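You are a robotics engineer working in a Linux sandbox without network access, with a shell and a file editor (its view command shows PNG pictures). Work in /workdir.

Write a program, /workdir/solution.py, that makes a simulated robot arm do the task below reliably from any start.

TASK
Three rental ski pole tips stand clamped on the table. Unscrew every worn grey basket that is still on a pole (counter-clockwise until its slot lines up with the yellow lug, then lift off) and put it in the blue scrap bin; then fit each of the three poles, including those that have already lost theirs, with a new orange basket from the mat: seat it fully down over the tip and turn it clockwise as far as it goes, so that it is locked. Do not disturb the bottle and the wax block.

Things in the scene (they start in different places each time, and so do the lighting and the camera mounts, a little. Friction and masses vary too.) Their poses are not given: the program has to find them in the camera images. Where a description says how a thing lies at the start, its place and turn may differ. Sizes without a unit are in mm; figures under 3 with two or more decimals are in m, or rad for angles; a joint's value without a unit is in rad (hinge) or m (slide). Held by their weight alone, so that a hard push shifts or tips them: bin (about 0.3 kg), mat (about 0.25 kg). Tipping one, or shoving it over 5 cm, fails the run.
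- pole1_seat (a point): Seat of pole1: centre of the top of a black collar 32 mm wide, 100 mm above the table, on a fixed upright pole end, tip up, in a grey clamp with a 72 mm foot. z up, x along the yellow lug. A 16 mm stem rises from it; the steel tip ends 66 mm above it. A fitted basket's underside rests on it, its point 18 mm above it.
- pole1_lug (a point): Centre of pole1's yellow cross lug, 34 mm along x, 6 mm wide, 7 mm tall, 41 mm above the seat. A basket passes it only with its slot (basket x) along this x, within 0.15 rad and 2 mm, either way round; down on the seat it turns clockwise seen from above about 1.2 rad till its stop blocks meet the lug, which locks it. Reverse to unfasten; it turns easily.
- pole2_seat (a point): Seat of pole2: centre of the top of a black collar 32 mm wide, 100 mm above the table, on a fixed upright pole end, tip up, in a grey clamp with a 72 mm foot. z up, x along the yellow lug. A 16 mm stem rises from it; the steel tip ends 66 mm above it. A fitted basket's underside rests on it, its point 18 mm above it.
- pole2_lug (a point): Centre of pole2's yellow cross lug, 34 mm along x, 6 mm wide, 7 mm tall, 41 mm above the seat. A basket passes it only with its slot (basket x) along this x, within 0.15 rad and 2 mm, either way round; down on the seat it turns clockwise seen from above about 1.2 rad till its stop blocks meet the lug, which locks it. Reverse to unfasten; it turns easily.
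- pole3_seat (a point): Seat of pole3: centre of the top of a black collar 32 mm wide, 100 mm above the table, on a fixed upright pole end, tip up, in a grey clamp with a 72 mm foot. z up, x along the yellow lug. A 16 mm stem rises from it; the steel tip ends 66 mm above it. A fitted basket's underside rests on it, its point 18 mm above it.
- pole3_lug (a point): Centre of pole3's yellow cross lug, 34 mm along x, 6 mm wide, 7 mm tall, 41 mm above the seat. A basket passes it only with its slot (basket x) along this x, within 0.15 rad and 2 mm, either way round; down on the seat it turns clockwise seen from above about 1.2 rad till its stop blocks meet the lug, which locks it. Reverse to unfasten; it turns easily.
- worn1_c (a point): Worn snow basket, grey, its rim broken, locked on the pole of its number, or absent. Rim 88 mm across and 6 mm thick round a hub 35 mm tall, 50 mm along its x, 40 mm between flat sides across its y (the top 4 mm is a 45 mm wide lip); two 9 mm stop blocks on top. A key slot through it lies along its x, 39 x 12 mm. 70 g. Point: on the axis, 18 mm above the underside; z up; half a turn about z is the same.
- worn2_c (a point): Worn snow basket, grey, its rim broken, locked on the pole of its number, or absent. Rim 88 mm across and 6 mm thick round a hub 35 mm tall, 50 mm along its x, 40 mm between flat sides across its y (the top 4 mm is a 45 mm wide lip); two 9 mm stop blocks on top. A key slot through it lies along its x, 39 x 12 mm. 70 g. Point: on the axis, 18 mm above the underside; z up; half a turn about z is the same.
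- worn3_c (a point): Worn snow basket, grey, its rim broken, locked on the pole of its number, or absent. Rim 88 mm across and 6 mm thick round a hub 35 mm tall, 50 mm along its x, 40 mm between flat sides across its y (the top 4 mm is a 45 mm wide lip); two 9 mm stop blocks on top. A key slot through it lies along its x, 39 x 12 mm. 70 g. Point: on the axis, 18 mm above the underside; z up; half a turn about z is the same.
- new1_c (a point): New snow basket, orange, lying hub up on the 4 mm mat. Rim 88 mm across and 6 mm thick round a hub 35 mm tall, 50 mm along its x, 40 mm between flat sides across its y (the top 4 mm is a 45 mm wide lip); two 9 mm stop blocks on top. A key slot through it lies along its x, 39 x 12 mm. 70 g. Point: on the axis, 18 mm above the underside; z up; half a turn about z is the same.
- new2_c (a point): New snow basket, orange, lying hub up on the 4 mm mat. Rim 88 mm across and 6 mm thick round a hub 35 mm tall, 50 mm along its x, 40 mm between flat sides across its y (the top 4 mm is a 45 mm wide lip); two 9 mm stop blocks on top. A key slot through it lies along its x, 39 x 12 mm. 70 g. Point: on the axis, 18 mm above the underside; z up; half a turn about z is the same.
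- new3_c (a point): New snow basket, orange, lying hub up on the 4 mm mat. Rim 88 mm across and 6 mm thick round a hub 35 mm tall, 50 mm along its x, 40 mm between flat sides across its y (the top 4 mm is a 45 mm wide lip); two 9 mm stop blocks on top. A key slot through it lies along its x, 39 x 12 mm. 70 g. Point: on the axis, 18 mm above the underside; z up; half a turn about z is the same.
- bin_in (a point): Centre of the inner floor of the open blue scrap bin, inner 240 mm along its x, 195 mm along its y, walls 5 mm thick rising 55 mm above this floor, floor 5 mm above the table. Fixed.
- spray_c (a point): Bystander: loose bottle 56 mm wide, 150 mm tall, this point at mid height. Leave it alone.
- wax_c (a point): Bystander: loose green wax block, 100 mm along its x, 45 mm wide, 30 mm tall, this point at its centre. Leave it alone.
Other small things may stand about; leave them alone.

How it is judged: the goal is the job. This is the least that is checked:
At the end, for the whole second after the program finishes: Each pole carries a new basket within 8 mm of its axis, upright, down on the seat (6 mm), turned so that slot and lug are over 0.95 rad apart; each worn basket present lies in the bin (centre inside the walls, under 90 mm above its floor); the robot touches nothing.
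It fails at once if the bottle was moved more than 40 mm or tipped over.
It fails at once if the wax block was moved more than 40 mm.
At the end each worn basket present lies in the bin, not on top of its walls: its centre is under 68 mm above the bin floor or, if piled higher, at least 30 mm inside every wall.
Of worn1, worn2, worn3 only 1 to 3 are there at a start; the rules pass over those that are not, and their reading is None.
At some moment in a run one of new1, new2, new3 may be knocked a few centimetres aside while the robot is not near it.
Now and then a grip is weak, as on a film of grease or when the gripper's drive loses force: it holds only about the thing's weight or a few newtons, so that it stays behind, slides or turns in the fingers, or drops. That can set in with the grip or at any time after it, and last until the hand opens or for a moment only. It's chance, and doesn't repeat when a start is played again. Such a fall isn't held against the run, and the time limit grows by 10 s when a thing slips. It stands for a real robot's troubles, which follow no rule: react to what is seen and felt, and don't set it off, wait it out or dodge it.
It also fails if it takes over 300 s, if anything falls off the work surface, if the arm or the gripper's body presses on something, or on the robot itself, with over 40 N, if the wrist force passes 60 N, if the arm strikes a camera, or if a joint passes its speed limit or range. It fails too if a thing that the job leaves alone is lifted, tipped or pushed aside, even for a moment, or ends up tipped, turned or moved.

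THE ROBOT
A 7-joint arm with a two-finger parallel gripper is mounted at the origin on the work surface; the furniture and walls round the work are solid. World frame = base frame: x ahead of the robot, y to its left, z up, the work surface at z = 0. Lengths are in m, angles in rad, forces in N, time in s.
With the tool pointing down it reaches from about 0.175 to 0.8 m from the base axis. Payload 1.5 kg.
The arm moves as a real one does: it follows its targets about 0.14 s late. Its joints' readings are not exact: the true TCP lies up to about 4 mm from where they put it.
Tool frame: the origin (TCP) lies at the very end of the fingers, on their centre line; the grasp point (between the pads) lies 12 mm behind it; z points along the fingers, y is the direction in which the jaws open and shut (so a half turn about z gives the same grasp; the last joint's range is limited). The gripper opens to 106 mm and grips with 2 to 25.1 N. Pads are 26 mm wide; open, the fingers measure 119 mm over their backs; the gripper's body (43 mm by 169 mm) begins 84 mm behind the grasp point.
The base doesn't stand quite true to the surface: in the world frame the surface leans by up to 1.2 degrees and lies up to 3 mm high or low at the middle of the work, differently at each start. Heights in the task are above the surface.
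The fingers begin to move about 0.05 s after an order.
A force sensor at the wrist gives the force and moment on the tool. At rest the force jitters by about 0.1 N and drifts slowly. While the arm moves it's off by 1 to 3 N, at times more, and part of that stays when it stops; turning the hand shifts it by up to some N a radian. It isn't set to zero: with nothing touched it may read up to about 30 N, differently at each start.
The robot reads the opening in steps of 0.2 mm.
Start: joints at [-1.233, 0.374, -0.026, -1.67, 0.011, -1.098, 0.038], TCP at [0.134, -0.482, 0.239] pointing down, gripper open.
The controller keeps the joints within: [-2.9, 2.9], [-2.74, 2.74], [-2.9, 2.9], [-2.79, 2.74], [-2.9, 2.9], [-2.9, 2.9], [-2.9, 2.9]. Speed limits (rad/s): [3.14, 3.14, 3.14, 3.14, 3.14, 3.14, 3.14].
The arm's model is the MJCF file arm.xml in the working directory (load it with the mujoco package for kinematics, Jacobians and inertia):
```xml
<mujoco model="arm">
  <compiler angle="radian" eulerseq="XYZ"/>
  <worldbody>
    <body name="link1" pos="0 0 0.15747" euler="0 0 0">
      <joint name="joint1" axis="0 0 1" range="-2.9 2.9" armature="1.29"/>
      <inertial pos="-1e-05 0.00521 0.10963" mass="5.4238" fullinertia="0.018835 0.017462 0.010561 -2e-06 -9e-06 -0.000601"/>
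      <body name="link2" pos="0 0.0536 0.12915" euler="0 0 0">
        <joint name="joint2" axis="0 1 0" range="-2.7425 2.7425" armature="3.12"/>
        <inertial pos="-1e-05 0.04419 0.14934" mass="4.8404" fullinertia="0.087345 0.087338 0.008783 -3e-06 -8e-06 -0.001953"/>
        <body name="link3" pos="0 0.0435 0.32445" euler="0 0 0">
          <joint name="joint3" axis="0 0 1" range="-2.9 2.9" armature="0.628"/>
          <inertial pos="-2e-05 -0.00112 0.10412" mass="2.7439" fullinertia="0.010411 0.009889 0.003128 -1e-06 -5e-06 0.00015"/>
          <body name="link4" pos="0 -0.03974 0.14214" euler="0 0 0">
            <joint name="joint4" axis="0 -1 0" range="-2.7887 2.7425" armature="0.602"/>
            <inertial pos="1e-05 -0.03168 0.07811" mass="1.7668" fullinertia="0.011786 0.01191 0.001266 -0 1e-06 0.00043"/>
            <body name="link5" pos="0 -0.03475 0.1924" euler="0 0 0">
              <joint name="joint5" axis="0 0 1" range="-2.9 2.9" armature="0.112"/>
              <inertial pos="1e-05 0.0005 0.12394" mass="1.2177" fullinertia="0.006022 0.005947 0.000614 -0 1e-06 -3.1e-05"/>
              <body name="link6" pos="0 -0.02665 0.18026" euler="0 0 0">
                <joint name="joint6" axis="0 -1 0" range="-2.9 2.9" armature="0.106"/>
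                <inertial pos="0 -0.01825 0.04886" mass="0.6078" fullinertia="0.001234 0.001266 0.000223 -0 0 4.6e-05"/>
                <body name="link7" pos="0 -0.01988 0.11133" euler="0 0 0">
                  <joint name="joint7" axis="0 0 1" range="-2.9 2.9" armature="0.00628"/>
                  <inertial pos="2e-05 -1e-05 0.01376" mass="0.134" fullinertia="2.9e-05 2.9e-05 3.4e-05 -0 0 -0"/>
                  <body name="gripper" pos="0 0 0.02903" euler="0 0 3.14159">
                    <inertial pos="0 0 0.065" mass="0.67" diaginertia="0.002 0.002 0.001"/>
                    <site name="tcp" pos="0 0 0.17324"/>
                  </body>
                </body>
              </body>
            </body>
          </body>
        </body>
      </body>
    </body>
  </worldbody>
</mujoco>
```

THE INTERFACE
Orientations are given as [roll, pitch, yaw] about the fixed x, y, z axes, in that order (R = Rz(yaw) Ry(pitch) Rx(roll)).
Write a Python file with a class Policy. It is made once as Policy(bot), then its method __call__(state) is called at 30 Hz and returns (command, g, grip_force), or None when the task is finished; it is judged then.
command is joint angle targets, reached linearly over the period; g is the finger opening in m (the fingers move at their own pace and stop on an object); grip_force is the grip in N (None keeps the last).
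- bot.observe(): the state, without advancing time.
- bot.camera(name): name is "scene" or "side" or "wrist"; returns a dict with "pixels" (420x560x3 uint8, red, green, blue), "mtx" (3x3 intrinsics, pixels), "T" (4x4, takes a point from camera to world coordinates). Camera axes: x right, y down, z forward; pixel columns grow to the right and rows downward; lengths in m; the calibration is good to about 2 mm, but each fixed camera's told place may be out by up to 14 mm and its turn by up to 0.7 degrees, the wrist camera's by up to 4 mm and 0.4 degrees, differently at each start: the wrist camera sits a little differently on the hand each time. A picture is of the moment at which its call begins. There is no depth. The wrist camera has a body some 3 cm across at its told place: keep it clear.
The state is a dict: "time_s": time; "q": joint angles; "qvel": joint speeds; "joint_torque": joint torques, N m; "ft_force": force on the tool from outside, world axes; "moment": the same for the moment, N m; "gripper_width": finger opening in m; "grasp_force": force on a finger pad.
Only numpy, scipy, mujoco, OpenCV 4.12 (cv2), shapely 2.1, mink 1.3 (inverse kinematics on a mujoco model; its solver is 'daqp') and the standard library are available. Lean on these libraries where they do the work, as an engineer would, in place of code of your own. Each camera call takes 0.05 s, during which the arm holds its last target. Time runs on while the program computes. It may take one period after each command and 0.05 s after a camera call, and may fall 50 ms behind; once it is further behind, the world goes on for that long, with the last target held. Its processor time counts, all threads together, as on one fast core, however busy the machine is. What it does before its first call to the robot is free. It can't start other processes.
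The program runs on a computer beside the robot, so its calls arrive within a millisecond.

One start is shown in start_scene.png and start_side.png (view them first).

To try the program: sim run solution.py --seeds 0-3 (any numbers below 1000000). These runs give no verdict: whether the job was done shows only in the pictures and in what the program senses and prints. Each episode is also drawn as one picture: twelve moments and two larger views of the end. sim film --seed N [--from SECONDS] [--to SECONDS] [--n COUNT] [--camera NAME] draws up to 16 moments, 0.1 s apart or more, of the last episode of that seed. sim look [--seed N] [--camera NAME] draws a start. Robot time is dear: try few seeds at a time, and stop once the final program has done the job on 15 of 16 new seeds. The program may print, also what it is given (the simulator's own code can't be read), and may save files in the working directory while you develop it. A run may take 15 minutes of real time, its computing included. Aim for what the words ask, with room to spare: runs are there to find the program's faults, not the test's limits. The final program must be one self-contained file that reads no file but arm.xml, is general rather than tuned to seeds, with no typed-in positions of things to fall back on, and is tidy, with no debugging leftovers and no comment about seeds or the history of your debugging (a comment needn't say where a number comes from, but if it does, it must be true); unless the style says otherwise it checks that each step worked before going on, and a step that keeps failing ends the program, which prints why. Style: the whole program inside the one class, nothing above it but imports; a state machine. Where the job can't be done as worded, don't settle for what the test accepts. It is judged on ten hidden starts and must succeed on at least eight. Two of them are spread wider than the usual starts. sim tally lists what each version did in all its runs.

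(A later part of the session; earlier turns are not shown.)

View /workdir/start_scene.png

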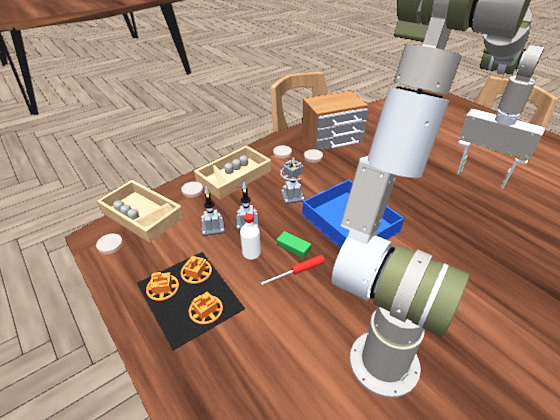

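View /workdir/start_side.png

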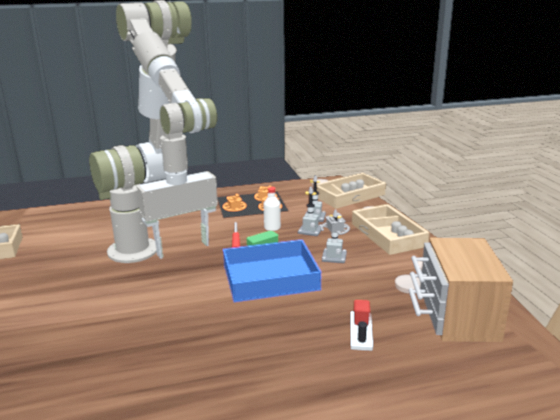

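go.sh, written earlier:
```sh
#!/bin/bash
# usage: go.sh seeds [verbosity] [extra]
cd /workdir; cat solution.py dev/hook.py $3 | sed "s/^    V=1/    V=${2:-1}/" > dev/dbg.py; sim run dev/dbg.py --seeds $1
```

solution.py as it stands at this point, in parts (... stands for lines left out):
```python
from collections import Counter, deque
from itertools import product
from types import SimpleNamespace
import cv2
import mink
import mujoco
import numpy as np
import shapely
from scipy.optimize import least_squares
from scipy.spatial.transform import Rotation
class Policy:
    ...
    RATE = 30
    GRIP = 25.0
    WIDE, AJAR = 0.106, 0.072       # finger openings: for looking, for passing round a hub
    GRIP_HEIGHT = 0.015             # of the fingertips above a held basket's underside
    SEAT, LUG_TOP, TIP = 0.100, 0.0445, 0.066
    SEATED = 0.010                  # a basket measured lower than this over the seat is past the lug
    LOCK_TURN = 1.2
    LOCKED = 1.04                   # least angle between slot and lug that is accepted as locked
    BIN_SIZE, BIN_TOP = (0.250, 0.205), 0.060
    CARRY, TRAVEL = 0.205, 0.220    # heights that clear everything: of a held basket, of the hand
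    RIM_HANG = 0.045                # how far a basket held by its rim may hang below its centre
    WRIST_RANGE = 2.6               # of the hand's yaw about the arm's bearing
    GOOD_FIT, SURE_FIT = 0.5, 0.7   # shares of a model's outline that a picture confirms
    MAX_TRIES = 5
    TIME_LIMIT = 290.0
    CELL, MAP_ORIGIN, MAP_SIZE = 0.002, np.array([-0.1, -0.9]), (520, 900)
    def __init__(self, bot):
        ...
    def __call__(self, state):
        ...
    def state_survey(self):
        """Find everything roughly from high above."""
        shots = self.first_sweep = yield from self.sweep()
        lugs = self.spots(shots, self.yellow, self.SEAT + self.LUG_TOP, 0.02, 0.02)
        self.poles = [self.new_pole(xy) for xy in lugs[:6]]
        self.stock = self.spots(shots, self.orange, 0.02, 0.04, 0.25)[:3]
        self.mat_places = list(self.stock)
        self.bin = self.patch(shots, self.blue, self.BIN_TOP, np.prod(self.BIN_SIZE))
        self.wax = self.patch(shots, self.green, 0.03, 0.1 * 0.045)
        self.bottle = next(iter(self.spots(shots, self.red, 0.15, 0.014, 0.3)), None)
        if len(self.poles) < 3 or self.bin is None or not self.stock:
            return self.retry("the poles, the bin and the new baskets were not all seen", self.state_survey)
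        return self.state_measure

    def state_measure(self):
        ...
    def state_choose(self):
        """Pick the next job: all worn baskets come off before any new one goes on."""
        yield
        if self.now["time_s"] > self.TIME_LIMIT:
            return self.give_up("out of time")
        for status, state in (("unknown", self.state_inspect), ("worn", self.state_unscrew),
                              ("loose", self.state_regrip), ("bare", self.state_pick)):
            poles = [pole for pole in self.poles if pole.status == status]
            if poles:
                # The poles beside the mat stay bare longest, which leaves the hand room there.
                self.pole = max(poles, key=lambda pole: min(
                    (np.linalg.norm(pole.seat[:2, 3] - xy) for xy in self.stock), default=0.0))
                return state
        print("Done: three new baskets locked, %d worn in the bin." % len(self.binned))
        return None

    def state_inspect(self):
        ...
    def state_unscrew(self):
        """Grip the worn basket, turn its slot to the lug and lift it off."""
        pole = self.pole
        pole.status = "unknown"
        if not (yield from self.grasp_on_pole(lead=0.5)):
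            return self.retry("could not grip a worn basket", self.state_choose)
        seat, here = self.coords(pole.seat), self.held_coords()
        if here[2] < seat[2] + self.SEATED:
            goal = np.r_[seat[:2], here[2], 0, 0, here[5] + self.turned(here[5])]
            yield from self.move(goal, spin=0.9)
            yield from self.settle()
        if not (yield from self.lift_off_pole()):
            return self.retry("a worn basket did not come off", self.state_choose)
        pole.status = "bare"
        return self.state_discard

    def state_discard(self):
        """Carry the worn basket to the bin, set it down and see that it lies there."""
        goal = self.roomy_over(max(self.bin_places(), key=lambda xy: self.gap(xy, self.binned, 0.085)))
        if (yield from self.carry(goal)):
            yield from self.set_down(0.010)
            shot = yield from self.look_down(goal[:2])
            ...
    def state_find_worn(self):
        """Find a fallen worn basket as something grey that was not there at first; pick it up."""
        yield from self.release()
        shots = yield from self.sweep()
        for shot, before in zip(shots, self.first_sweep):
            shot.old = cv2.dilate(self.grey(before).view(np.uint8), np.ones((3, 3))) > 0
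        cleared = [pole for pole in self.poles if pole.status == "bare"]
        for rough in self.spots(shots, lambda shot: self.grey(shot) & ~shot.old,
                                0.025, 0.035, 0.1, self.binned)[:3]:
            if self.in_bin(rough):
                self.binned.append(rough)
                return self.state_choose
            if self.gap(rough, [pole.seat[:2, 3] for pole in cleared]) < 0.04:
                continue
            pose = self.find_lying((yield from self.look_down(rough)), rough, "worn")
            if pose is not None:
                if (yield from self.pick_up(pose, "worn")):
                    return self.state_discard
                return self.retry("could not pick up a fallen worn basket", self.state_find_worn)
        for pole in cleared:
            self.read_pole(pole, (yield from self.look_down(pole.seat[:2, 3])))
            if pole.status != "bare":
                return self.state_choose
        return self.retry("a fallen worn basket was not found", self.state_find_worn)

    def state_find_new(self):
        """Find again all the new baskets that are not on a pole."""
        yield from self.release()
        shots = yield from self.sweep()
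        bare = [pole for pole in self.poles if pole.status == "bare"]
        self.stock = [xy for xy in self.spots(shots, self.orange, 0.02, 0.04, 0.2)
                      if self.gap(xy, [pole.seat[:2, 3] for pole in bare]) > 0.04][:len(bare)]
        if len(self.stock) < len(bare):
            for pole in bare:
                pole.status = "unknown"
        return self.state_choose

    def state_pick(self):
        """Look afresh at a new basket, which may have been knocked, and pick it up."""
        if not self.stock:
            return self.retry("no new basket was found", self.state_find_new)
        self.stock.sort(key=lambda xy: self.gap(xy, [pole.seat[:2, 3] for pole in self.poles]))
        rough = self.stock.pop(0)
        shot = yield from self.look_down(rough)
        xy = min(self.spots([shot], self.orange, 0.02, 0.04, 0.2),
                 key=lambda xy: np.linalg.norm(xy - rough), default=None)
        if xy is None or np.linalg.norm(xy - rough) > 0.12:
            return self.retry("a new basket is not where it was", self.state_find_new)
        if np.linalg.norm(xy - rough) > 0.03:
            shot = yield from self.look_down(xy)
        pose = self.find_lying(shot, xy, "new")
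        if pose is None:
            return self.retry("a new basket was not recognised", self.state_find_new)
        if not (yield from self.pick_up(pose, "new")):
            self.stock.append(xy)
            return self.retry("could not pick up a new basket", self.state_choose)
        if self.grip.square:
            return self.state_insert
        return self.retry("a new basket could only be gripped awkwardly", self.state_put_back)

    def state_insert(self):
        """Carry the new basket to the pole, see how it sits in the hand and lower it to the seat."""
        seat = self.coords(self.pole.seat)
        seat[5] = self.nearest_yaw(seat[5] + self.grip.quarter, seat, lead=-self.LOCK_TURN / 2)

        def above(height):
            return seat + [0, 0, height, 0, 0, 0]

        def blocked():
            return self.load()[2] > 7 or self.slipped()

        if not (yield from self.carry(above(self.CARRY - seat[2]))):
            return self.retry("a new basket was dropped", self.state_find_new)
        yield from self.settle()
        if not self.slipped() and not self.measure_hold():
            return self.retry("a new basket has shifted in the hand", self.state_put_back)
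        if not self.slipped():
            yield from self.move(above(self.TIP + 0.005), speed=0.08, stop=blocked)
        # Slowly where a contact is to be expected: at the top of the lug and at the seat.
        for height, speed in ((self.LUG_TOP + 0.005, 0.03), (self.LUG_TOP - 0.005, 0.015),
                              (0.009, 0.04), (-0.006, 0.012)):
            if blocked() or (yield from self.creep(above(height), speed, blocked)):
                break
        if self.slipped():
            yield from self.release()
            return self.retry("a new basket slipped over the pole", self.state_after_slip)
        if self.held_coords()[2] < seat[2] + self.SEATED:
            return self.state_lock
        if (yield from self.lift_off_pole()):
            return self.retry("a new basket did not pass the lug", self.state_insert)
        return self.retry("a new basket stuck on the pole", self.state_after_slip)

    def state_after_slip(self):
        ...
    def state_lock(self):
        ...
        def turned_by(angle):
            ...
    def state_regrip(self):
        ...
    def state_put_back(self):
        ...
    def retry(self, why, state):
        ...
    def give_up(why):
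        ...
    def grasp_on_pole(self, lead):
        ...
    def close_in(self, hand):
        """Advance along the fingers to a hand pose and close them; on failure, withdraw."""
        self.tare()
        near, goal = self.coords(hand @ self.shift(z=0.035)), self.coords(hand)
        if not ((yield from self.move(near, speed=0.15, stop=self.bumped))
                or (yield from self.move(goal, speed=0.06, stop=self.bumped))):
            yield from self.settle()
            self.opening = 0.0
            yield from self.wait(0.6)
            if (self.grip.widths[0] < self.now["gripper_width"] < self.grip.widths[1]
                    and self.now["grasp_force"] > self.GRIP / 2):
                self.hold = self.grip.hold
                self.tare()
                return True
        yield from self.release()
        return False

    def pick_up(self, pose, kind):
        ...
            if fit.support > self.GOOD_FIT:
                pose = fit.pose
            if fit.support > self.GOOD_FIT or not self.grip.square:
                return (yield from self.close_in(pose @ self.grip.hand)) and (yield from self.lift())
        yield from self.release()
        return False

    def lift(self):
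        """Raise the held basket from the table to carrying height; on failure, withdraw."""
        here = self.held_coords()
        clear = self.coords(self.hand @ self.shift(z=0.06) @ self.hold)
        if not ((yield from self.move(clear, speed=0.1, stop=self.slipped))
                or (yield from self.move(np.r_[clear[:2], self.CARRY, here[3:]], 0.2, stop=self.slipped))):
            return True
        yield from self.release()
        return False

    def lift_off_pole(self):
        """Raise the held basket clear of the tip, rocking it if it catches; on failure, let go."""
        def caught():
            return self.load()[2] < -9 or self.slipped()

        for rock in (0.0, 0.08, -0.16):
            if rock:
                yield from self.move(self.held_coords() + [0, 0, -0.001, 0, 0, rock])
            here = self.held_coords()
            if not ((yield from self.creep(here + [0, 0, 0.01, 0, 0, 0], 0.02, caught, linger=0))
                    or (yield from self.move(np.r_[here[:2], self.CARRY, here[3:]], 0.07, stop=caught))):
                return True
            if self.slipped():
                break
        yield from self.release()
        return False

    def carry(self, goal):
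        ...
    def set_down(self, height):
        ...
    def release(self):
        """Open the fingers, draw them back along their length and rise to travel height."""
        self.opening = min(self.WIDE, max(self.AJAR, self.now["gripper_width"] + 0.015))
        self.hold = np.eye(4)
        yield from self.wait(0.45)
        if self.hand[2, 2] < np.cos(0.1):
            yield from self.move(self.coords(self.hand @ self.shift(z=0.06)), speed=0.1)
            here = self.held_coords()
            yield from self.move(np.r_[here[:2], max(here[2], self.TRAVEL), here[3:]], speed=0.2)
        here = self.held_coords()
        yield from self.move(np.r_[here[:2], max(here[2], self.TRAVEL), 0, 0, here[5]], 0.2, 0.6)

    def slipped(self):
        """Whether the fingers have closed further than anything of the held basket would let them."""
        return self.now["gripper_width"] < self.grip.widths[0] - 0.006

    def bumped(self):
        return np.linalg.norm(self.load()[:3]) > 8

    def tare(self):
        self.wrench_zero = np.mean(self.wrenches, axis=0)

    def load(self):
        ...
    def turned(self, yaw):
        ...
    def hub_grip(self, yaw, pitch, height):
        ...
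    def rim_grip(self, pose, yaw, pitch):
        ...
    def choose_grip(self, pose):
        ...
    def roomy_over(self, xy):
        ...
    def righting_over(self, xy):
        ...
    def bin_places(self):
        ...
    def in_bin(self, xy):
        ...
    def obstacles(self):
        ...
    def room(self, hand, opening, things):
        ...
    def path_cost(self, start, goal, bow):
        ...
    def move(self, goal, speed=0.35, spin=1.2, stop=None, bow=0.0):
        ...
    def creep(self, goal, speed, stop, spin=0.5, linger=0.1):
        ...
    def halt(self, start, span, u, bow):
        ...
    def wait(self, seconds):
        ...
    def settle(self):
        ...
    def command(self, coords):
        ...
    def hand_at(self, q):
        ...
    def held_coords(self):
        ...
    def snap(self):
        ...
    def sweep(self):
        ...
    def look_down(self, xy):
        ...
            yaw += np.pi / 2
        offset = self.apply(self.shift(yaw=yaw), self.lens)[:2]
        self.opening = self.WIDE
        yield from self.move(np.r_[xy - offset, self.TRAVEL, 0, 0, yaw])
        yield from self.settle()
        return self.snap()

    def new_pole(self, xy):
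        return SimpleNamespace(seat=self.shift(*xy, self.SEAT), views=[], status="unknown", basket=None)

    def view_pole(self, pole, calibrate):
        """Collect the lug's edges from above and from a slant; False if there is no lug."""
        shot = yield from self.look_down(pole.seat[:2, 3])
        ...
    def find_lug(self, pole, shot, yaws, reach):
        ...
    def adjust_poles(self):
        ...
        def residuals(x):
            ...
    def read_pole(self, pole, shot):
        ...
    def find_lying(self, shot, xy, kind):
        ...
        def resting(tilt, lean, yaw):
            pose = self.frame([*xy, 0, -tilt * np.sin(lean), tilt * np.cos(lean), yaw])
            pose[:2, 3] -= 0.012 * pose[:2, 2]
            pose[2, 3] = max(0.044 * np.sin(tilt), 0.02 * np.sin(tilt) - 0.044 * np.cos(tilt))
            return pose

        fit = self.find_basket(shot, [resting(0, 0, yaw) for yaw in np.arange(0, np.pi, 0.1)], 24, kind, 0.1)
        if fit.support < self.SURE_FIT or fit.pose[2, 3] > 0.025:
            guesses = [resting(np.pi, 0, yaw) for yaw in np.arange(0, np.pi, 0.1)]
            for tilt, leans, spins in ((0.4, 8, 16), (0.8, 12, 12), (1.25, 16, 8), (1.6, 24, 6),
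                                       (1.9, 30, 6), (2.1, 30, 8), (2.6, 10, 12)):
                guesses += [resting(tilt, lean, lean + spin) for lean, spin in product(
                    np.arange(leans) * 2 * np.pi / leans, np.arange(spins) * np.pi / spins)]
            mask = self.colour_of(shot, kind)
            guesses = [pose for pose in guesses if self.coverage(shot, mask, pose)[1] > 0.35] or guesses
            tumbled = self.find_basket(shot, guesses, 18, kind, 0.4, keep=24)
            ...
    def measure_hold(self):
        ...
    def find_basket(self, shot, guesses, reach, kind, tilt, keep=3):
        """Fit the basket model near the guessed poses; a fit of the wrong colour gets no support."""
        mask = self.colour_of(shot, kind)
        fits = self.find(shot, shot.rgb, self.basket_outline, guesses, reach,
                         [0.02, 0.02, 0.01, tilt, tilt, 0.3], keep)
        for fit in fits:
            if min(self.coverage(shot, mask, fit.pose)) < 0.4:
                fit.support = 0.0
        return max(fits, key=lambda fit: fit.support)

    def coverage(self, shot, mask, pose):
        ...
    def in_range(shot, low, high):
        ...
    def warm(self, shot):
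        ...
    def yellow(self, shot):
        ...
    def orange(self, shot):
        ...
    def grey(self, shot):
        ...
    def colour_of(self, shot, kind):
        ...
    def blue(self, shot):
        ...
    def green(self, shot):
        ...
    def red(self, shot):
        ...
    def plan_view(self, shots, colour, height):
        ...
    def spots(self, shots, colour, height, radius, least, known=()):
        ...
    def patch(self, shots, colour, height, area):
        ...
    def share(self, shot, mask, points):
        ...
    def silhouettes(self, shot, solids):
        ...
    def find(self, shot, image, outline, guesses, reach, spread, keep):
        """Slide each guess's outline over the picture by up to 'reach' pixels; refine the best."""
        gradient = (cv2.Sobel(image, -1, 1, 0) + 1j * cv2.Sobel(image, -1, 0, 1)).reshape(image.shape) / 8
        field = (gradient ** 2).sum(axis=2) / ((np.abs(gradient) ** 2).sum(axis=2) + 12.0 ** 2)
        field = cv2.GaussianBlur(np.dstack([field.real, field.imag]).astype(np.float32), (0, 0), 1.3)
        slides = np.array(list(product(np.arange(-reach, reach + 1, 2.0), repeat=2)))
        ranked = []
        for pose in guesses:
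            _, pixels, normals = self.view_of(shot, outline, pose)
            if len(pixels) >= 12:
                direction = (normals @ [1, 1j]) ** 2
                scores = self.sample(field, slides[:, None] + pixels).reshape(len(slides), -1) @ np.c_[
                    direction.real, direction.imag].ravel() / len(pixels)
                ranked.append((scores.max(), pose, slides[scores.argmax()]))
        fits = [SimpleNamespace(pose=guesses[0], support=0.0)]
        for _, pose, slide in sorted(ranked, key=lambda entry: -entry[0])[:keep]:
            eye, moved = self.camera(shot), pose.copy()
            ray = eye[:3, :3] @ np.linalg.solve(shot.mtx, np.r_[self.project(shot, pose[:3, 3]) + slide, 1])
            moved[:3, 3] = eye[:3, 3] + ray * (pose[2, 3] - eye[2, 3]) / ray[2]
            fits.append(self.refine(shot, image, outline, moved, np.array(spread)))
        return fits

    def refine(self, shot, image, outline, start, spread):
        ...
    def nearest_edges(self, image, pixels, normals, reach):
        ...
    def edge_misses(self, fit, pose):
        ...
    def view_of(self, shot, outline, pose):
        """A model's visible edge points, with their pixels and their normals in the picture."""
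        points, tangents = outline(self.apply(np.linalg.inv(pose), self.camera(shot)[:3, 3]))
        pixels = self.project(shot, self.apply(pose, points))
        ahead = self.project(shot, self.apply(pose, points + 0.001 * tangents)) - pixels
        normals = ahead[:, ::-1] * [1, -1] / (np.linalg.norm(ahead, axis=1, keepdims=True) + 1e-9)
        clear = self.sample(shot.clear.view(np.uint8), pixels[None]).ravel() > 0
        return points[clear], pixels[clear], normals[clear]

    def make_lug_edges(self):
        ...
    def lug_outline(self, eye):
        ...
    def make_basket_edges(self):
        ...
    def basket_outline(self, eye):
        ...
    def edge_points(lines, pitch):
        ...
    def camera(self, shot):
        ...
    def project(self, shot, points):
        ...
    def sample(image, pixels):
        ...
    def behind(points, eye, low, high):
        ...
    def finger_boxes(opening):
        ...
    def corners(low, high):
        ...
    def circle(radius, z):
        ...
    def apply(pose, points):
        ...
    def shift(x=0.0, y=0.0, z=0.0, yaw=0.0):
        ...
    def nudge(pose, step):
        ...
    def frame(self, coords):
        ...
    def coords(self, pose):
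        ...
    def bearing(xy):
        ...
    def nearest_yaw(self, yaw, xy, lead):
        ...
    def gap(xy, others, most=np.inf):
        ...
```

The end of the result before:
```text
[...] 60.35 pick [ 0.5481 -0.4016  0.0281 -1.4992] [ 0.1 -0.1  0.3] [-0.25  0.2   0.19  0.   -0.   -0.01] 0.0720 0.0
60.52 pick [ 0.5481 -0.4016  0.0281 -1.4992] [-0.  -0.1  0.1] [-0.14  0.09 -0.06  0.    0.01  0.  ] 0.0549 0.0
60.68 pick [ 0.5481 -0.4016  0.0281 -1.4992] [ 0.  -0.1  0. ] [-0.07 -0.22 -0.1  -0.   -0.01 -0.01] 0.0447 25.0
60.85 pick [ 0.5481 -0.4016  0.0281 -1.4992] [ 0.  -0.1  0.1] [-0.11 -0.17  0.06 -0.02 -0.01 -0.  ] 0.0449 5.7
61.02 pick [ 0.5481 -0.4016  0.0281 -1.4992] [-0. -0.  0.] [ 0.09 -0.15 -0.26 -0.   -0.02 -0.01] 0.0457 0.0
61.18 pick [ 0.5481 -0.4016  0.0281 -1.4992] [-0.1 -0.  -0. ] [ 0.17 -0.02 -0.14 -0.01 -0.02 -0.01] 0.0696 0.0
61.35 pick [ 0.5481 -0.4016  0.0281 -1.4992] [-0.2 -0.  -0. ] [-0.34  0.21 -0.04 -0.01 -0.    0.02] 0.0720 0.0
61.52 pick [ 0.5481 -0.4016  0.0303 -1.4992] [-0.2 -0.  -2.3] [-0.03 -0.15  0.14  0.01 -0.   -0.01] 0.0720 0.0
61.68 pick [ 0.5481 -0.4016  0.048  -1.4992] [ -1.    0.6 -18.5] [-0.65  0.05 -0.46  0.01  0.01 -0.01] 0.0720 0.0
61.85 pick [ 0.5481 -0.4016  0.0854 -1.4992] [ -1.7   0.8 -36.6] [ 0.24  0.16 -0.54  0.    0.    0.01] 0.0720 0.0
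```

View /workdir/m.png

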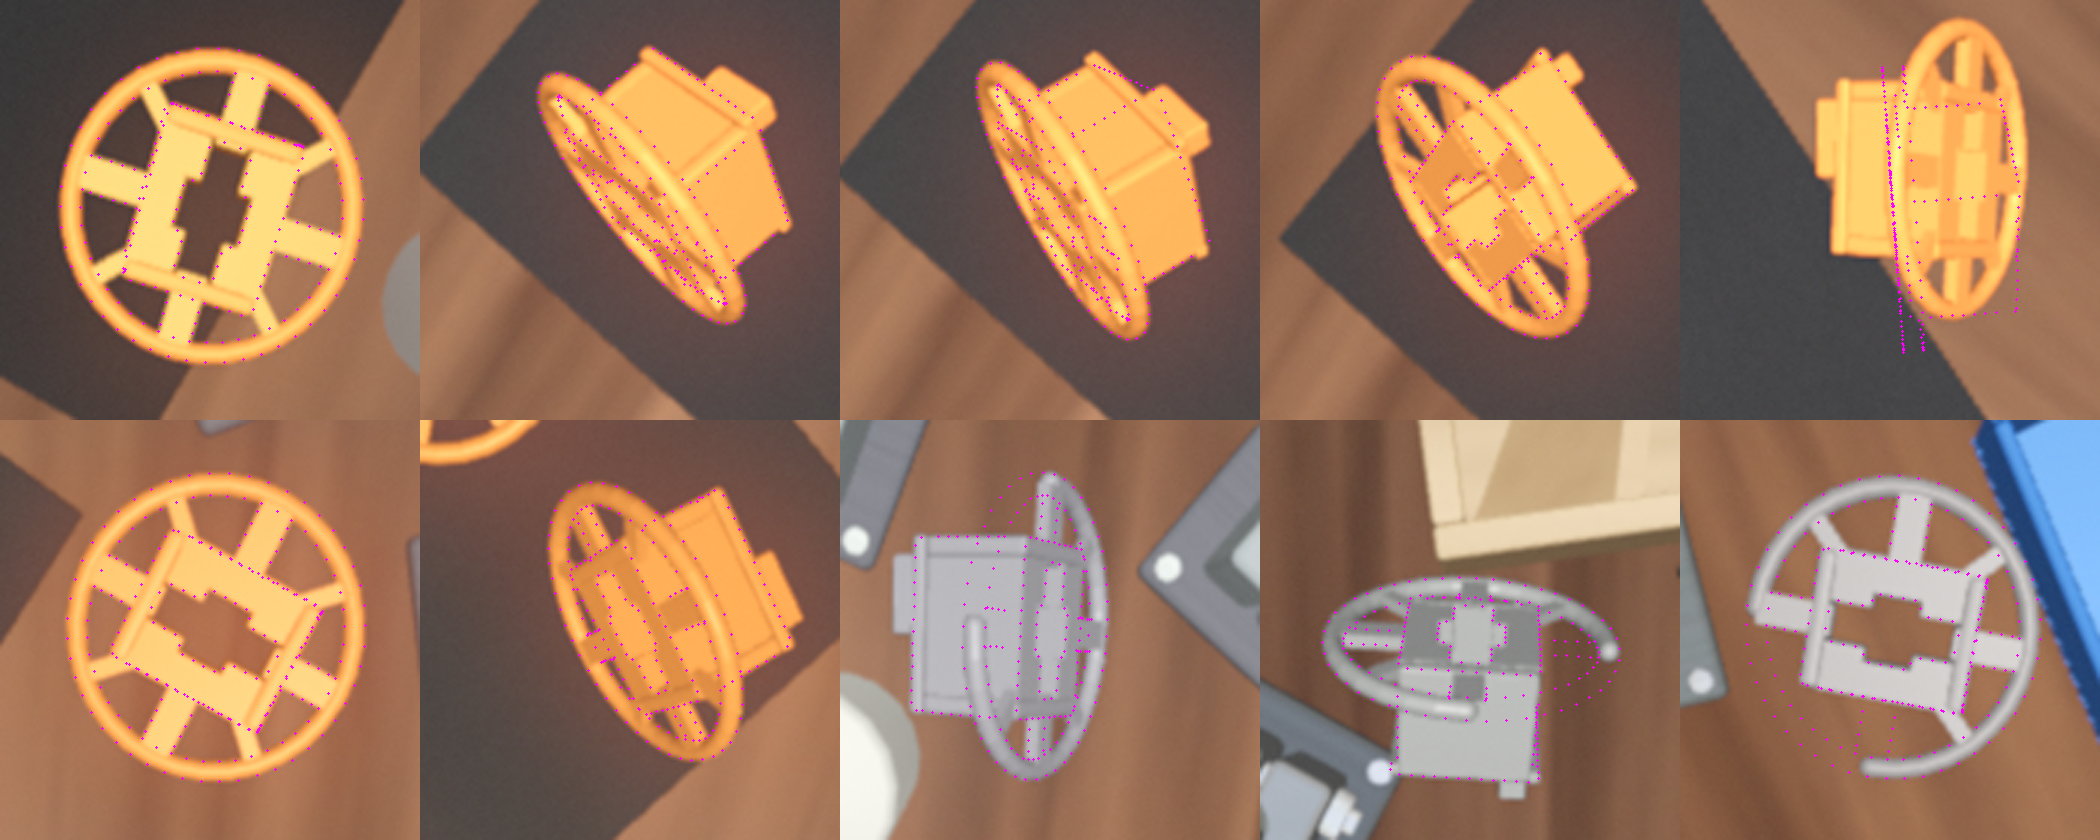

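```bash
cd /workdir; python - <<'E'
from dev.ed import Ed
e=Ed()
e.rep('''        clear = self.sample(shot.clear.view(np.uint8), pixels[None]).ravel() > 0
        return points[clear], pixels[clear], normals[clear]''','''        # Edges seen end-on crowd together; one point per small cell keeps them from dominating.
        kept = np.unique(pixels // 3 @ [1, 1j], return_index=True)[1]
        kept = kept[self.sample(shot.clear.view(np.uint8), pixels[None, kept]).ravel() > 0]
        return points[kept], pixels[kept], normals[kept]''')
e.rep("direction.imag].ravel() / len(pixels)","direction.imag].ravel() / np.sqrt(len(pixels))")
e.rep("guesses, 18, kind, 0.4","guesses, 20, kind, 0.4")
e.save()
E
python -m dev.t3; python -m dev.t1
```

```text
[0.432 0.19 ] (array([-0.0098,  0.0043, -0.9999]), array([0.436, 0.18 , 0.048]), np.float64(0.8815165876777251), array([1.  , 0.91], dtype=float32)) 3.235563278198242
[0.424 0.298] (array([ 0.9242, -0.2706, -0.2695]), array([0.411 , 0.3031, 0.0448]), np.float64(0.8118279569892473), array([1., 1.], dtype=float32)) 3.219967842102051
[0.426 0.3  ] (array([ 0.8697, -0.4228, -0.2547]), array([0.4125, 0.3067, 0.0478]), np.float64(0.8324324324324325), array([1., 1.], dtype=float32)) 3.2763829231262207
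[0.436 0.322] (array([ 0.8259, -0.3004, -0.4772]), array([0.4236, 0.3229, 0.0419]), np.float64(0.7920792079207921), array([1., 1.], dtype=float32)) 3.2884562015533447
[ 0.32  -0.402] (array([ 0.7053,  0.5212, -0.4805]), array([ 0.3086, -0.4065,  0.0294]), np.float64(0.7839195979899497), array([1., 1.], dtype=float32)) 3.231916666030884
[0.526 0.046] (array([-0.034 , -0.0877, -0.9956]), array([0.5345, 0.0404, 0.0457]), np.float64(0.8867924528301887), array([1. , 0.9], dtype=float32)) 3.2479259967803955
[0.526 0.154] (array([ 0.6191, -0.622 , -0.4794]), array([0.5212, 0.1668, 0.0408]), np.float64(0.7853658536585366), array([1., 1.], dtype=float32)) 3.327950954437256
[0.496 0.052] (array([-0.0559,  0.8761, -0.4789]), array([0.5006, 0.0387, 0.0377]), np.float64(0.697560975609756), array([0.88, 1.  ], dtype=float32)) 3.2755393981933594
[ 0.726 -0.01 ] (array([-0.8942,  0.0628, -0.4433]), array([ 0.7378, -0.0159,  0.0368]), np.float64(0.7319587628865979), array([0.85, 1.  ], dtype=float32)) 3.2935879230499268
[ 0.544 -0.248] (array([-0.043 , -0.0108, -0.999 ]), array([ 0.5392, -0.2387,  0.0413]), np.float64(0.7581395348837209), array([0.77, 0.9 ], dtype=float32)) 3.369788885116577
[ 0.296 -0.072] (array([ 0.2956, -0.0797,  0.0173, -0.0505, -0.4061, -0.9774]), np.float64(0.828125)) 3.4310543537139893
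[ 0.296 -0.074] (array([ 0.2955, -0.0787,  0.0173, -0.0435, -0.4024, -0.9782]), np.float64(0.8241758241758241)) 3.492276906967163
[ 0.282 -0.078] (array([ 0.2963, -0.0766,  0.0179, -0.0402, -0.4111, -0.9692]), np.float64(0.7265625)) 2.5990211963653564
[0.3  0.03] (array([ 0.2953,  0.0296,  0.0478, -3.0606, -0.6029, -1.1217]), np.float64(0.8009478672985783)) 3.226201295852661
[0.394 0.058] (array([ 0.3839,  0.0768,  0.0416,  1.9675, -1.028 , -1.351 ]), 0.0) 1.7715578079223633
```

```bash
cd /workdir; cat > dev/t4.py <<'E'
from dev.u import *
import sys
def dens(p,shots,col,h,r,n):
    plan=p.plan_view(shots,col,h);cells=round(r/p.CELL);disc=cv2.getStructuringElement(2,(2*cells+1,)*2).astype(np.float32);out=[]
    for _ in range(n):
        _,d,_,c=cv2.minMaxLoc(cv2.filter2D(plan,-1,disc/disc.sum()));out.append(d);cv2.circle(plan,c,cells+7,0,-1)
    return np.round(out,3)
ims=[]
for f in sorted(glob.glob('data/run_*')):
    tag=f[9:-4]
    if len(sys.argv)>1 and tag not in sys.argv: continue
    try: sh,fits,l=loadrun(tag)
    except Exception: continue
    p=policy();S=sh[:7]
    for s in S:
        if not s.clear.any(): pass
    hue=[];oh=[]
    for s in sh[:15]:
        w=p.warm(s);n,lab,st,_=cv2.connectedComponentsWithStats(w.view(np.uint8));h=np.bincount(lab.ravel(),s.hsv[...,0].ravel())/st[:,4]
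        hue+=[h[i] for i in range(1,n) if 100<st[i,4]<500 and h[i]>19.5]; oh+=[h[i] for i in range(1,n) if st[i,4]>1500]
    print(tag,'lug',dens(p,S,p.yellow,.1445,.02,4),'or',dens(p,S,p.orange,.02,.04,4),'red',dens(p,S,p.red,.15,.014,2),'lughue',np.percentile(hue,[10,50]).round(1),'orhue',np.round(max(oh),1),'area',max(np.bincount(cv2.connectedComponents(p.yellow(s).view(np.uint8))[1].ravel())[1:].max() for s in sh[7:15]))
    ims.append(cv2.resize(sh[3].rgb.astype(np.uint8),(420,315)))
ims+=[ims[0]]*5
cv2.imwrite('m.png',np.vstack([np.hstack(ims[i:i+5]) for i in range(0,len(ims)-5,5)])[...,::-1])
E
python -m dev.t4
```

View /workdir/m.png

```text
180439 lug [0.145 0.097 0.093 0.   ] or [0.751 0.73  0.717 0.168] red [0.899 0.559] lughue [24.5 26.5] orhue 17.8 area 232
182039 lug [0.122 0.117 0.089 0.   ] or [0.772 0.768 0.74  0.131] red [0.929 0.561] lughue [23.5 23.8] orhue 21.1 area 199
193674 lug [0.107 0.101 0.088 0.   ] or [0.763 0.759 0.758 0.07 ] red [0.913 0.545] lughue [23.4 23.6] orhue 19.7 area 265
202465 lug [0.103 0.089 0.088 0.   ] or [0.764 0.742 0.731 0.111] red [0.905 0.568] lughue [23.5 23.7] orhue 20.8 area 296
204651 lug [0.132 0.115 0.083 0.   ] or [0.775 0.774 0.757 0.007] red [0.9   0.588] lughue [23.7 24.5] orhue 25.0 area 334
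210414 lug [0.08  0.077 0.076 0.   ] or [0.788 0.76  0.735 0.079] red [0.917 0.51 ] lughue [22.9 23.2] orhue 23.6 area 244
210526 lug [0.126 0.119 0.098 0.   ] or [0.828 0.773 0.763 0.125] red [0.948 0.576] lughue [23.8 24.4] orhue 23.3 area 280
213495 lug [0.105 0.101 0.097 0.   ] or [0.741 0.74  0.722 0.131] red [0.904 0.556] lughue [24.7 26.4] orhue 17.7 area 181
215742 lug [0.123 0.103 0.098 0.   ] or [0.759 0.75  0.72  0.147] red [0.901 0.563] lughue [23.9 25. ] orhue 17.8 area 295
218030 lug [0.12  0.106 0.084 0.   ] or [0.736 0.727 0.714 0.058] red [0.902 0.521] lughue [23.3 23.8] orhue 17.8 area 285
218489 lug [0.114 0.111 0.094 0.   ] or [0.771 0.762 0.739 0.101] red [0.942 0.567] lughue [23.9 24.3] orhue 21.0 area 249
223941 lug [0.114 0.109 0.075 0.   ] or [0.768 0.752 0.715 0.001] red [0.909 0.547] lughue [22.7 23. ] orhue 22.0 area 242
225270 lug [0.09  0.087 0.084 0.   ] or [0.772 0.744 0.737 0.   ] red [0.893 0.561] lughue [23.2 23.8] orhue 20.0 area 271
234444 lug [0.097 0.096 0.093 0.   ] or [0.791 0.744 0.704 0.153] red [0.926 0.544] lughue [23.4 24.8] orhue 18.8 area 233
236835 lug [0.086 0.084 0.083 0.   ] or [0.807 0.806 0.804 0.   ] red [0.904 0.565] lughue [23.6 23.8] orhue 25.5 area 240
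```

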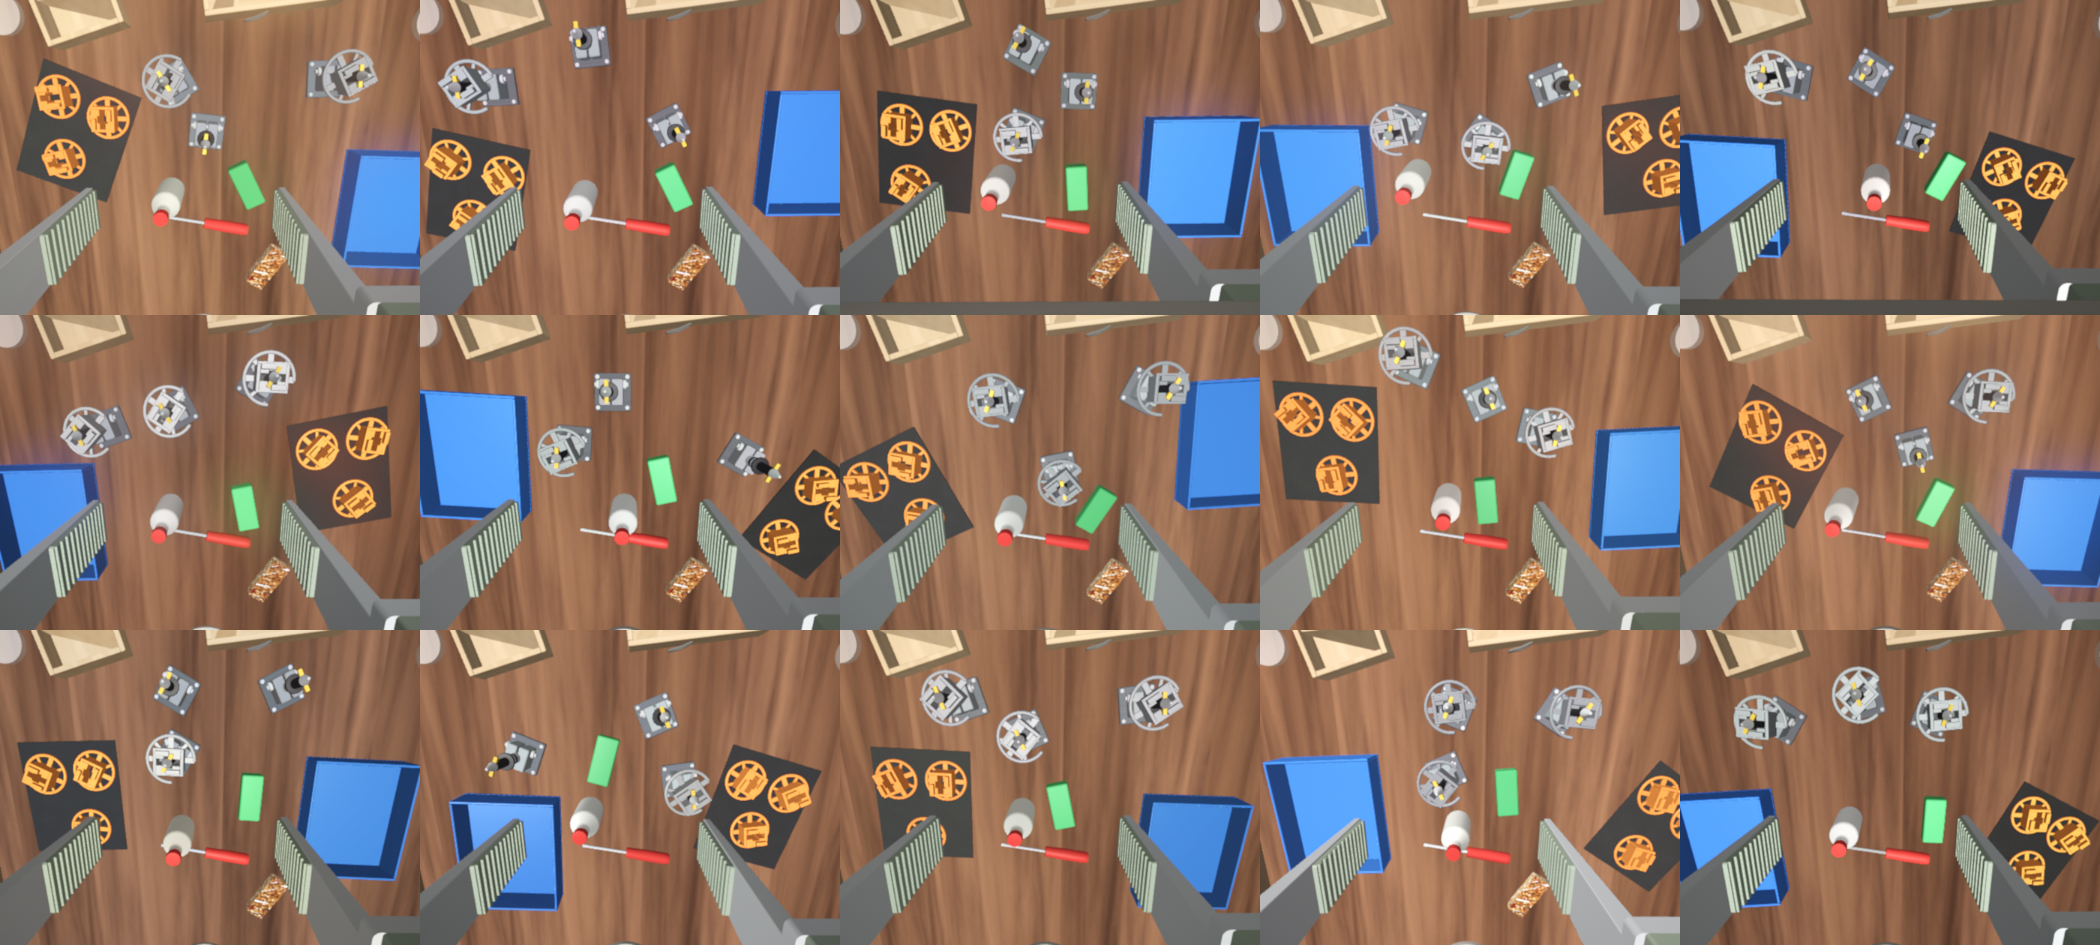

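```bash
cd /workdir; python - <<'E'
from dev.ed import Ed
e=Ed()
e.s=e.s.replace("self.orange, 0.02, 0.04, 0.25)","self.orange, 0.02, 0.04, 0.3)").replace("self.orange, 0.02, 0.04, 0.2)","self.orange, 0.02, 0.04, 0.3)")
e.method('state_after_slip','')
e.s=e.s.replace("self.state_after_slip","self.state_find_new")
e.rep('''        if self.slipped():
            yield from self.release()
            return self.retry("a new basket slipped''','''        if self.slipped():
            return self.retry("a new basket slipped''')
e.rep('''        yield from self.release()
        shots = yield from self.sweep()
        for shot, before''','''        if (yield from self.fell_on_pole(0.1)):
            return self.state_choose
        shots = yield from self.sweep()
        for shot, before''')
e.rep('''        for pole in cleared:
            self.read_pole(pole, (yield from self.look_down(pole.seat[:2, 3])))
            if pole.status != "bare":
                return self.state_choose
''','''        if (yield from self.fell_on_pole(np.inf)):
            return self.state_choose
''')
e.rep('''        yield from self.release()
        shots = yield from self.sweep()
        bare =''','''        if (yield from self.fell_on_pole(0.1)):
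            return self.state_choose
        shots = yield from self.sweep()
        bare =''')
e.rep('''    def new_pole(self''','''    def fell_on_pole(self, within):
        """Whether a lost basket sits on one of the unfinished poles within a distance of the hand."""
        yield from self.release()
        for pole in [pole for pole in self.poles if pole.status in ("bare", "loose")
                     and np.linalg.norm(pole.seat[:2, 3] - self.hand[:2, 3]) < within]:
            self.read_pole(pole, (yield from self.look_down(pole.seat[:2, 3])))
            if pole.status != "bare":
                return True
        return False

    def new_pole(self''')
e.rep("yield from self.wait(0.6)","yield from self.wait(0.45)")
e.rep('''            if (self.grip.widths[0] < self.now["gripper_width"] < self.grip.widths[1]
                    and self.now["grasp_force"] > self.GRIP / 2):''','''            if self.grip.widths[0] < self.now["gripper_width"] < self.grip.widths[1] and not self.weak():''')
e.method('lift','''
    def lift(self):
        """Raise the held basket from the table; if the grip gives way, go back down and let go."""
        here = self.held_coords()
        clear = self.coords(self.hand @ self.shift(z=0.06) @ self.hold)
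        for goal, speed in ((clear, 0.1), (np.r_[clear[:2], self.CARRY, here[3:]], 0.2)):
            if (yield from self.move(goal, speed, stop=self.weak)):
                if not self.slipped():
                    yield from self.move(here + [0, 0, 0.015, 0, 0, 0], 0.1,
                                         stop=lambda: self.slipped() or self.bumped())
                yield from self.release()
                return False
        return True
''')
e.rep('''        for rock in (0.0, 0.08, -0.16):
            if rock:''','''        for rock in (0.0, 0.08, -0.16):
            if self.weak():
                break
            if rock:''')
e.rep('''                return True
            if self.slipped():
                break
''','''                return True
''')
e.rep('''    def bumped(self):''','''    def weak(self):
        return self.slipped() or self.now["grasp_force"] < self.GRIP / 3

    def bumped(self):''')
e.rep('''        print("Done: three new baskets locked, %d worn in the bin." % len(self.binned))
        return None
''','''        return self.state_final_check

    def state_final_check(self):
        """See that the work on later poles has left the earlier ones locked."""
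        for pole in self.poles:
            if pole is not self.pole:
                self.read_pole(pole, (yield from self.look_down(pole.seat[:2, 3])))
        if any(pole.status != "locked" for pole in self.poles):
            return self.retry("a fitted basket is no longer locked", self.state_choose)
        print("Done: three new baskets locked, %d worn in the bin." % len(self.binned))
        return None
''')
e.rep('''            if min(self.coverage(shot, mask, fit.pose)) < 0.4:''','''            if fit.support and (len(fit.points) < 60 or min(self.coverage(shot, mask, fit.pose)) < 0.4):''')
e.save()
E
cat > dev/t5.py <<'E'
from dev.u import *
for f in sorted(glob.glob('data/run_*')):
    tag=f[9:-4]
    try: sh,fits,l=loadrun(tag)
    except Exception: continue
    p=policy();p.poles=[];ok=[]
    for top,others in((7,(8,9,10)),(11,(12,)),(13,(14,))):
        s=sh[top];pole=p.new_pole(s.told[:2,3])
        r=p.find_lug(pole,s,np.arange(0,np.pi,.1),40) and all(p.find_lug(pole,sh[i],[p.coords(pole.seat)[5]],24) for i in others);p.poles.append(pole);ok.append(min(v.support for v in pole.views) if r else r)
    p.adjust_poles();out=[]
    for pole in p.poles:
        s=pole.views[0].shot;p.read_pole(pole,s)
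        v=p.sample(s.hsv[...,2].astype(np.float32),p.project(s,p.apply(pole.seat,p.circle(.0135,0)))[None]).ravel()
        fit=p.find_basket(s,[pole.basket],2,'worn',.1)
        out.append((pole.status,int(np.percentile(v,65)),round(float(fit.support),2),len(getattr(fit,'points',[])),*np.round(p.coverage(s,p.grey(s),pole.basket),2).astype(float).round(2).tolist()))
    print(tag,np.round(ok,2),p.mount_fix[:3,3],out)
E
python -m dev.t5; python -m dev.t1 | tail -1
cat > dev/perch.py <<'E'

_Q=Policy
class Policy(_Q):
    _w=0;_n=0
    def carry(s,goal):
        if s.steps.__name__=='state_discard' and s._w==0:
            s._w=1; yield from s.move(s.held_coords()+[0,0,-.03,0,0,.7]); s.opening=.06; s.p('INJECT perch worn'); yield from s.wait(.5); s.opening=0; yield from s.move(s.held_coords()+[0,0,.03,0,0,0]); return False
        r=yield from super().carry(goal)
        if s.steps.__name__=='state_insert' and s._n==0:
            s._n=1; yield from s.move(s.held_coords()+[0.002,0,0,0,0,-.8]); s.opening=.06; s.p('INJECT perch new'); yield from s.wait(.5); s.opening=0; yield from s.wait(.4); return False
        return r
    def measure_hold(s):
        r=super().measure_hold()
        if s._n==1: s._n=2
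        elif s._n==2: s._n=3; s.hold=s.hold@s.shift(yaw=.45); s.p('INJECT bad yaw')
        elif s._n==3: s._n=4; s.hold=s.hold@s.shift(x=.003,y=.003); s.p('INJECT bad xy')
        return r
E
dev/go.sh 4 1 dev/flip.py | grep -v -e mount -e bottle;  dev/go.sh 12-13 1 dev/perch.py| grep -v -e mount -e bottle
```

```text
180439 [1. 1. 1.] [ 0.0023 -0.0026 -0.0006] [('bare', 110, 0.0, 0, 0.0, 1.0), ('worn', 192, 0.83, 173, 0.77, 1.0), ('worn', 198, 0.8, 175, 0.77, 1.0)]
182039 [1. 1. 1.] [-0.0016 -0.0011 -0.0003] [('bare', 135, 0.0, 0, 0.0, 1.0), ('bare', 112, 0.0, 0, 0.0, 1.0), ('worn', 210, 0.83, 177, 0.77, 1.0)]
193674 [1. 1. 1.] [-0.0004 -0.0003 -0.0001] [('bare', 106, 0.0, 0, 0.0, 1.0), ('bare', 101, 0.0, 0, 0.0, 1.0), ('worn', 207, 0.82, 172, 0.77, 1.0)]
202465 [1. 1. 1.] [-0.0029 -0.0005 -0.0002] [('bare', 139, 0.0, 0, 0.0, 1.0), ('worn', 210, 0.8, 173, 0.77, 1.0), ('worn', 200, 0.81, 174, 0.77, 1.0)]
204651 [1. 1. 1.] [-0.0016  0.0019  0.0004] [('bare', 125, 0.0, 0, 0.0, 1.0), ('bare', 136, 0.0, 0, 0.0, 1.0), ('worn', 227, 0.79, 174, 0.77, 0.97)]
210414 [1. 1. 1.] [-0.0024 -0.0004 -0.0002] [('worn', 212, 0.8, 174, 0.78, 1.0), ('worn', 216, 0.78, 173, 0.77, 1.0), ('worn', 222, 0.77, 171, 0.77, 1.0)]
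210526 [1. 1. 1.] [-0.0001  0.0002 -0.    ] [('bare', 118, 0.0, 0, 0.0, 1.0), ('bare', 136, 0.0, 0, 0.0, 1.0), ('worn', 192, 0.79, 169, 0.77, 1.0)]
213495 [1. 1. 1.] [-0.0014 -0.0031 -0.0007] [('worn', 181, 0.84, 177, 0.77, 1.0), ('worn', 181, 0.83, 173, 0.77, 1.0), ('worn', 185, 0.82, 175, 0.77, 1.0)]
215742 [1. 1. 1.] [ 0.0022 -0.0032 -0.0007] [('bare', 101, 0.0, 0, 0.0, 1.0), ('worn', 194, 0.83, 177, 0.77, 1.0), ('worn', 201, 0.84, 176, 0.77, 1.0)]
218030 [1. 1. 1.] [-0.0014 -0.0024 -0.0006] [('bare', 125, 0.0, 0, 0.0, 1.0), ('bare', 129, 0.0, 0, 0.0, 1.0), ('worn', 188, 0.83, 173, 0.77, 1.0)]
218489 [1. 1. 1.] [ 0.0005 -0.0021 -0.0006] [('bare', 124, 0.0, 0, 0.0, 1.0), ('bare', 131, 0.0, 0, 0.0, 1.0), ('worn', 210, 0.81, 173, 0.77, 1.0)]
223941 [1. 1. 1.] [-0.0013 -0.004  -0.0008] [('bare', 97, 0.0, 0, 0.0, 1.0), ('bare', 101, 0.0, 0, 0.0, 1.0), ('worn', 174, 0.76, 172, 0.78, 0.99)]
225270 [1. 1. 1.] [-0.0004 -0.0009 -0.0004] [('worn', 207, 0.82, 173, 0.77, 1.0), ('worn', 206, 0.75, 173, 0.77, 1.0), ('worn', 219, 0.82, 171, 0.77, 1.0)]
234444 [0.82 0.88 1.  ] [-0.0021 -0.0043 -0.0008] [('worn', 192, 0.78, 171, 0.77, 1.0), ('worn', 188, 0.74, 168, 0.77, 1.0), ('worn', 194, 0.78, 172, 0.77, 1.0)]
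236835 [1. 1. 1.] [ 0.0006 -0.0017 -0.0005] [('worn', 210, 0.85, 176, 0.77, 1.0), ('worn', 204, 0.83, 174, 0.77, 0.99), ('worn', 201, 0.84, 173, 0.77, 0.99)]
[0.394 0.058] None 1.6736862659454346
seed 4: ran (160.32 s, 5.42 s of it while the program computed)
  peaks (forces smoothed over 0.04 s; joint_speed as a share of its limit): {'wrist_N': 9.57, 'joint_speed': 0.65}
  printed:
      21.0 read bare None sup 0.00
      21.0 read bare None sup 0.00
      21.0 read worn [-0.52 -0.    1.5  -0.    0.02  1.09] sup 0.83
    47 s: a new basket could only be gripped awkwardly; trying again.
      81.2 hold True [  0.   -0.1 -15.7] [0.002 0.003 0.003] sup 0.92
      91.7 read locked [ 0.2  -0.05  2.23 -0.    0.01  1.09] sup 0.97
      101.4 hold True [  0.1  -0.2 -15.7] [0.    0.005 0.004] sup 0.92
      112.5 read locked [-0.15 -0.3   2.31 -0.    0.02  1.1 ] sup 0.97
      114.4 fit 33 new [ 0.3358  0.2552  0.0404 -1.1186  1.7524  2.0609] sup 0.79 cpu 2.70
    123 s: a new basket could only be gripped awkwardly; trying again.
      145.4 hold True [ -0.2  -0.2 -15.9] [-0.001  0.002  0.002] sup 0.89
      156.3 read locked [ 0.14 -0.34  2.38  0.    0.01  1.09] sup 0.98
      157.5 read locked [ 0.2  -0.06  2.22 -0.    0.01  1.09] sup 0.96
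      158.5 read locked [-0.17 -0.3   2.25 -0.    0.02  1.09] sup 0.96
    Done: three new baskets locked, 1 worn in the bin.
      saved 193674
seed 4 drawn, picture: /workdir/pics/film_30_4.png
1 run
seed 12: ran (67.93 s, 3.39 s of it while the program computed)
  peaks (forces smoothed over 0.04 s; joint_speed as a share of its limit): {'wrist_N': 4.62, 'joint_speed': 0.65}
  printed:
      21.6 read bare None sup 0.00
      21.6 read bare None sup 0.00
      21.6 read worn [ 0.44 -0.34  1.6  -0.01 -0.01  1.09] sup 0.80
      30.9 INJECT perch worn
    32 s: a worn basket was dropped; trying again.
      33.4 read worn [ 1.48 -0.25 46.26 -0.01 -0.01  2.43] sup 0.82
      58.0 INJECT perch new
    59 s: a new basket was dropped; trying again.
      61.1 read unknown [-7.61 -9.22 -6.3  -0.04  0.06 -0.01] sup 0.30
      62.1 read unknown [-7.37 -9.42 -6.94 -0.04  0.06  0.  ] sup 0.29
    62 s: cannot tell what is on a pole; trying again.
      63.0 read unknown [-7.39 -9.56 -6.99 -0.04  0.06 -0.01] sup 0.30
    63 s: cannot tell what is on a pole; trying again.
      64.0 read unknown [-4.34 -3.07  6.15  0.04  0.    1.56] sup 0.34
    64 s: cannot tell what is on a pole; trying again.
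      65.0 read unknown [-7.48 -9.53 -6.56 -0.04  0.06 -0.  ] sup 0.32
    65 s: cannot tell what is on a pole; trying again.
      66.0 read unknown [-7.53 -9.62 -7.   -0.04  0.07 -0.01] sup 0.29
    Giving up: cannot tell what is on a pole.
      saved 210526
seed 13: ran (39.48 s, 2.6 s of it while the program computed)
  peaks (forces smoothed over 0.04 s; joint_speed as a share of its limit): {'wrist_N': 2.21, 'joint_speed': 0.69}
  printed:
      21.6 read bare None sup 0.00
      21.6 read worn [-0.2   0.04  1.67  0.    0.01  1.09] sup 0.79
      21.6 read worn [-0.32  0.04  1.97  0.01  0.01  1.08] sup 0.82
      30.6 INJECT perch worn
    31 s: a worn basket was dropped; trying again.
      33.0 read unknown [ -0.9  -10.34  -6.74  -0.02   0.06  -0.05] sup 0.29
      33.9 read unknown [ -0.83 -10.16  -2.17  -0.04   0.03   0.17] sup 0.30
    34 s: cannot tell what is on a pole; trying again.
      34.8 read unknown [ 0.55 -7.9  13.77 -0.06 -0.02 -0.04] sup 0.31
    35 s: cannot tell what is on a pole; trying again.
      35.7 read unknown [ 0.36 -7.58 15.18 -0.05 -0.03 -0.04] sup 0.31
    36 s: cannot tell what is on a pole; trying again.
      36.7 read unknown [ 0.91 -9.38 -7.82  0.02  0.01 -0.04] sup 0.29
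    37 s: cannot tell what is on a pole; trying again.
      37.6 read unknown [ 1.14 -9.45 -6.3   0.02  0.   -0.03] sup 0.30
    Giving up: cannot tell what is on a pole.
      saved 202465
seed 12 drawn, picture: /workdir/pics/film_32_12.png
seed 13 drawn, picture: /workdir/pics/film_32_13.png
2 run
```

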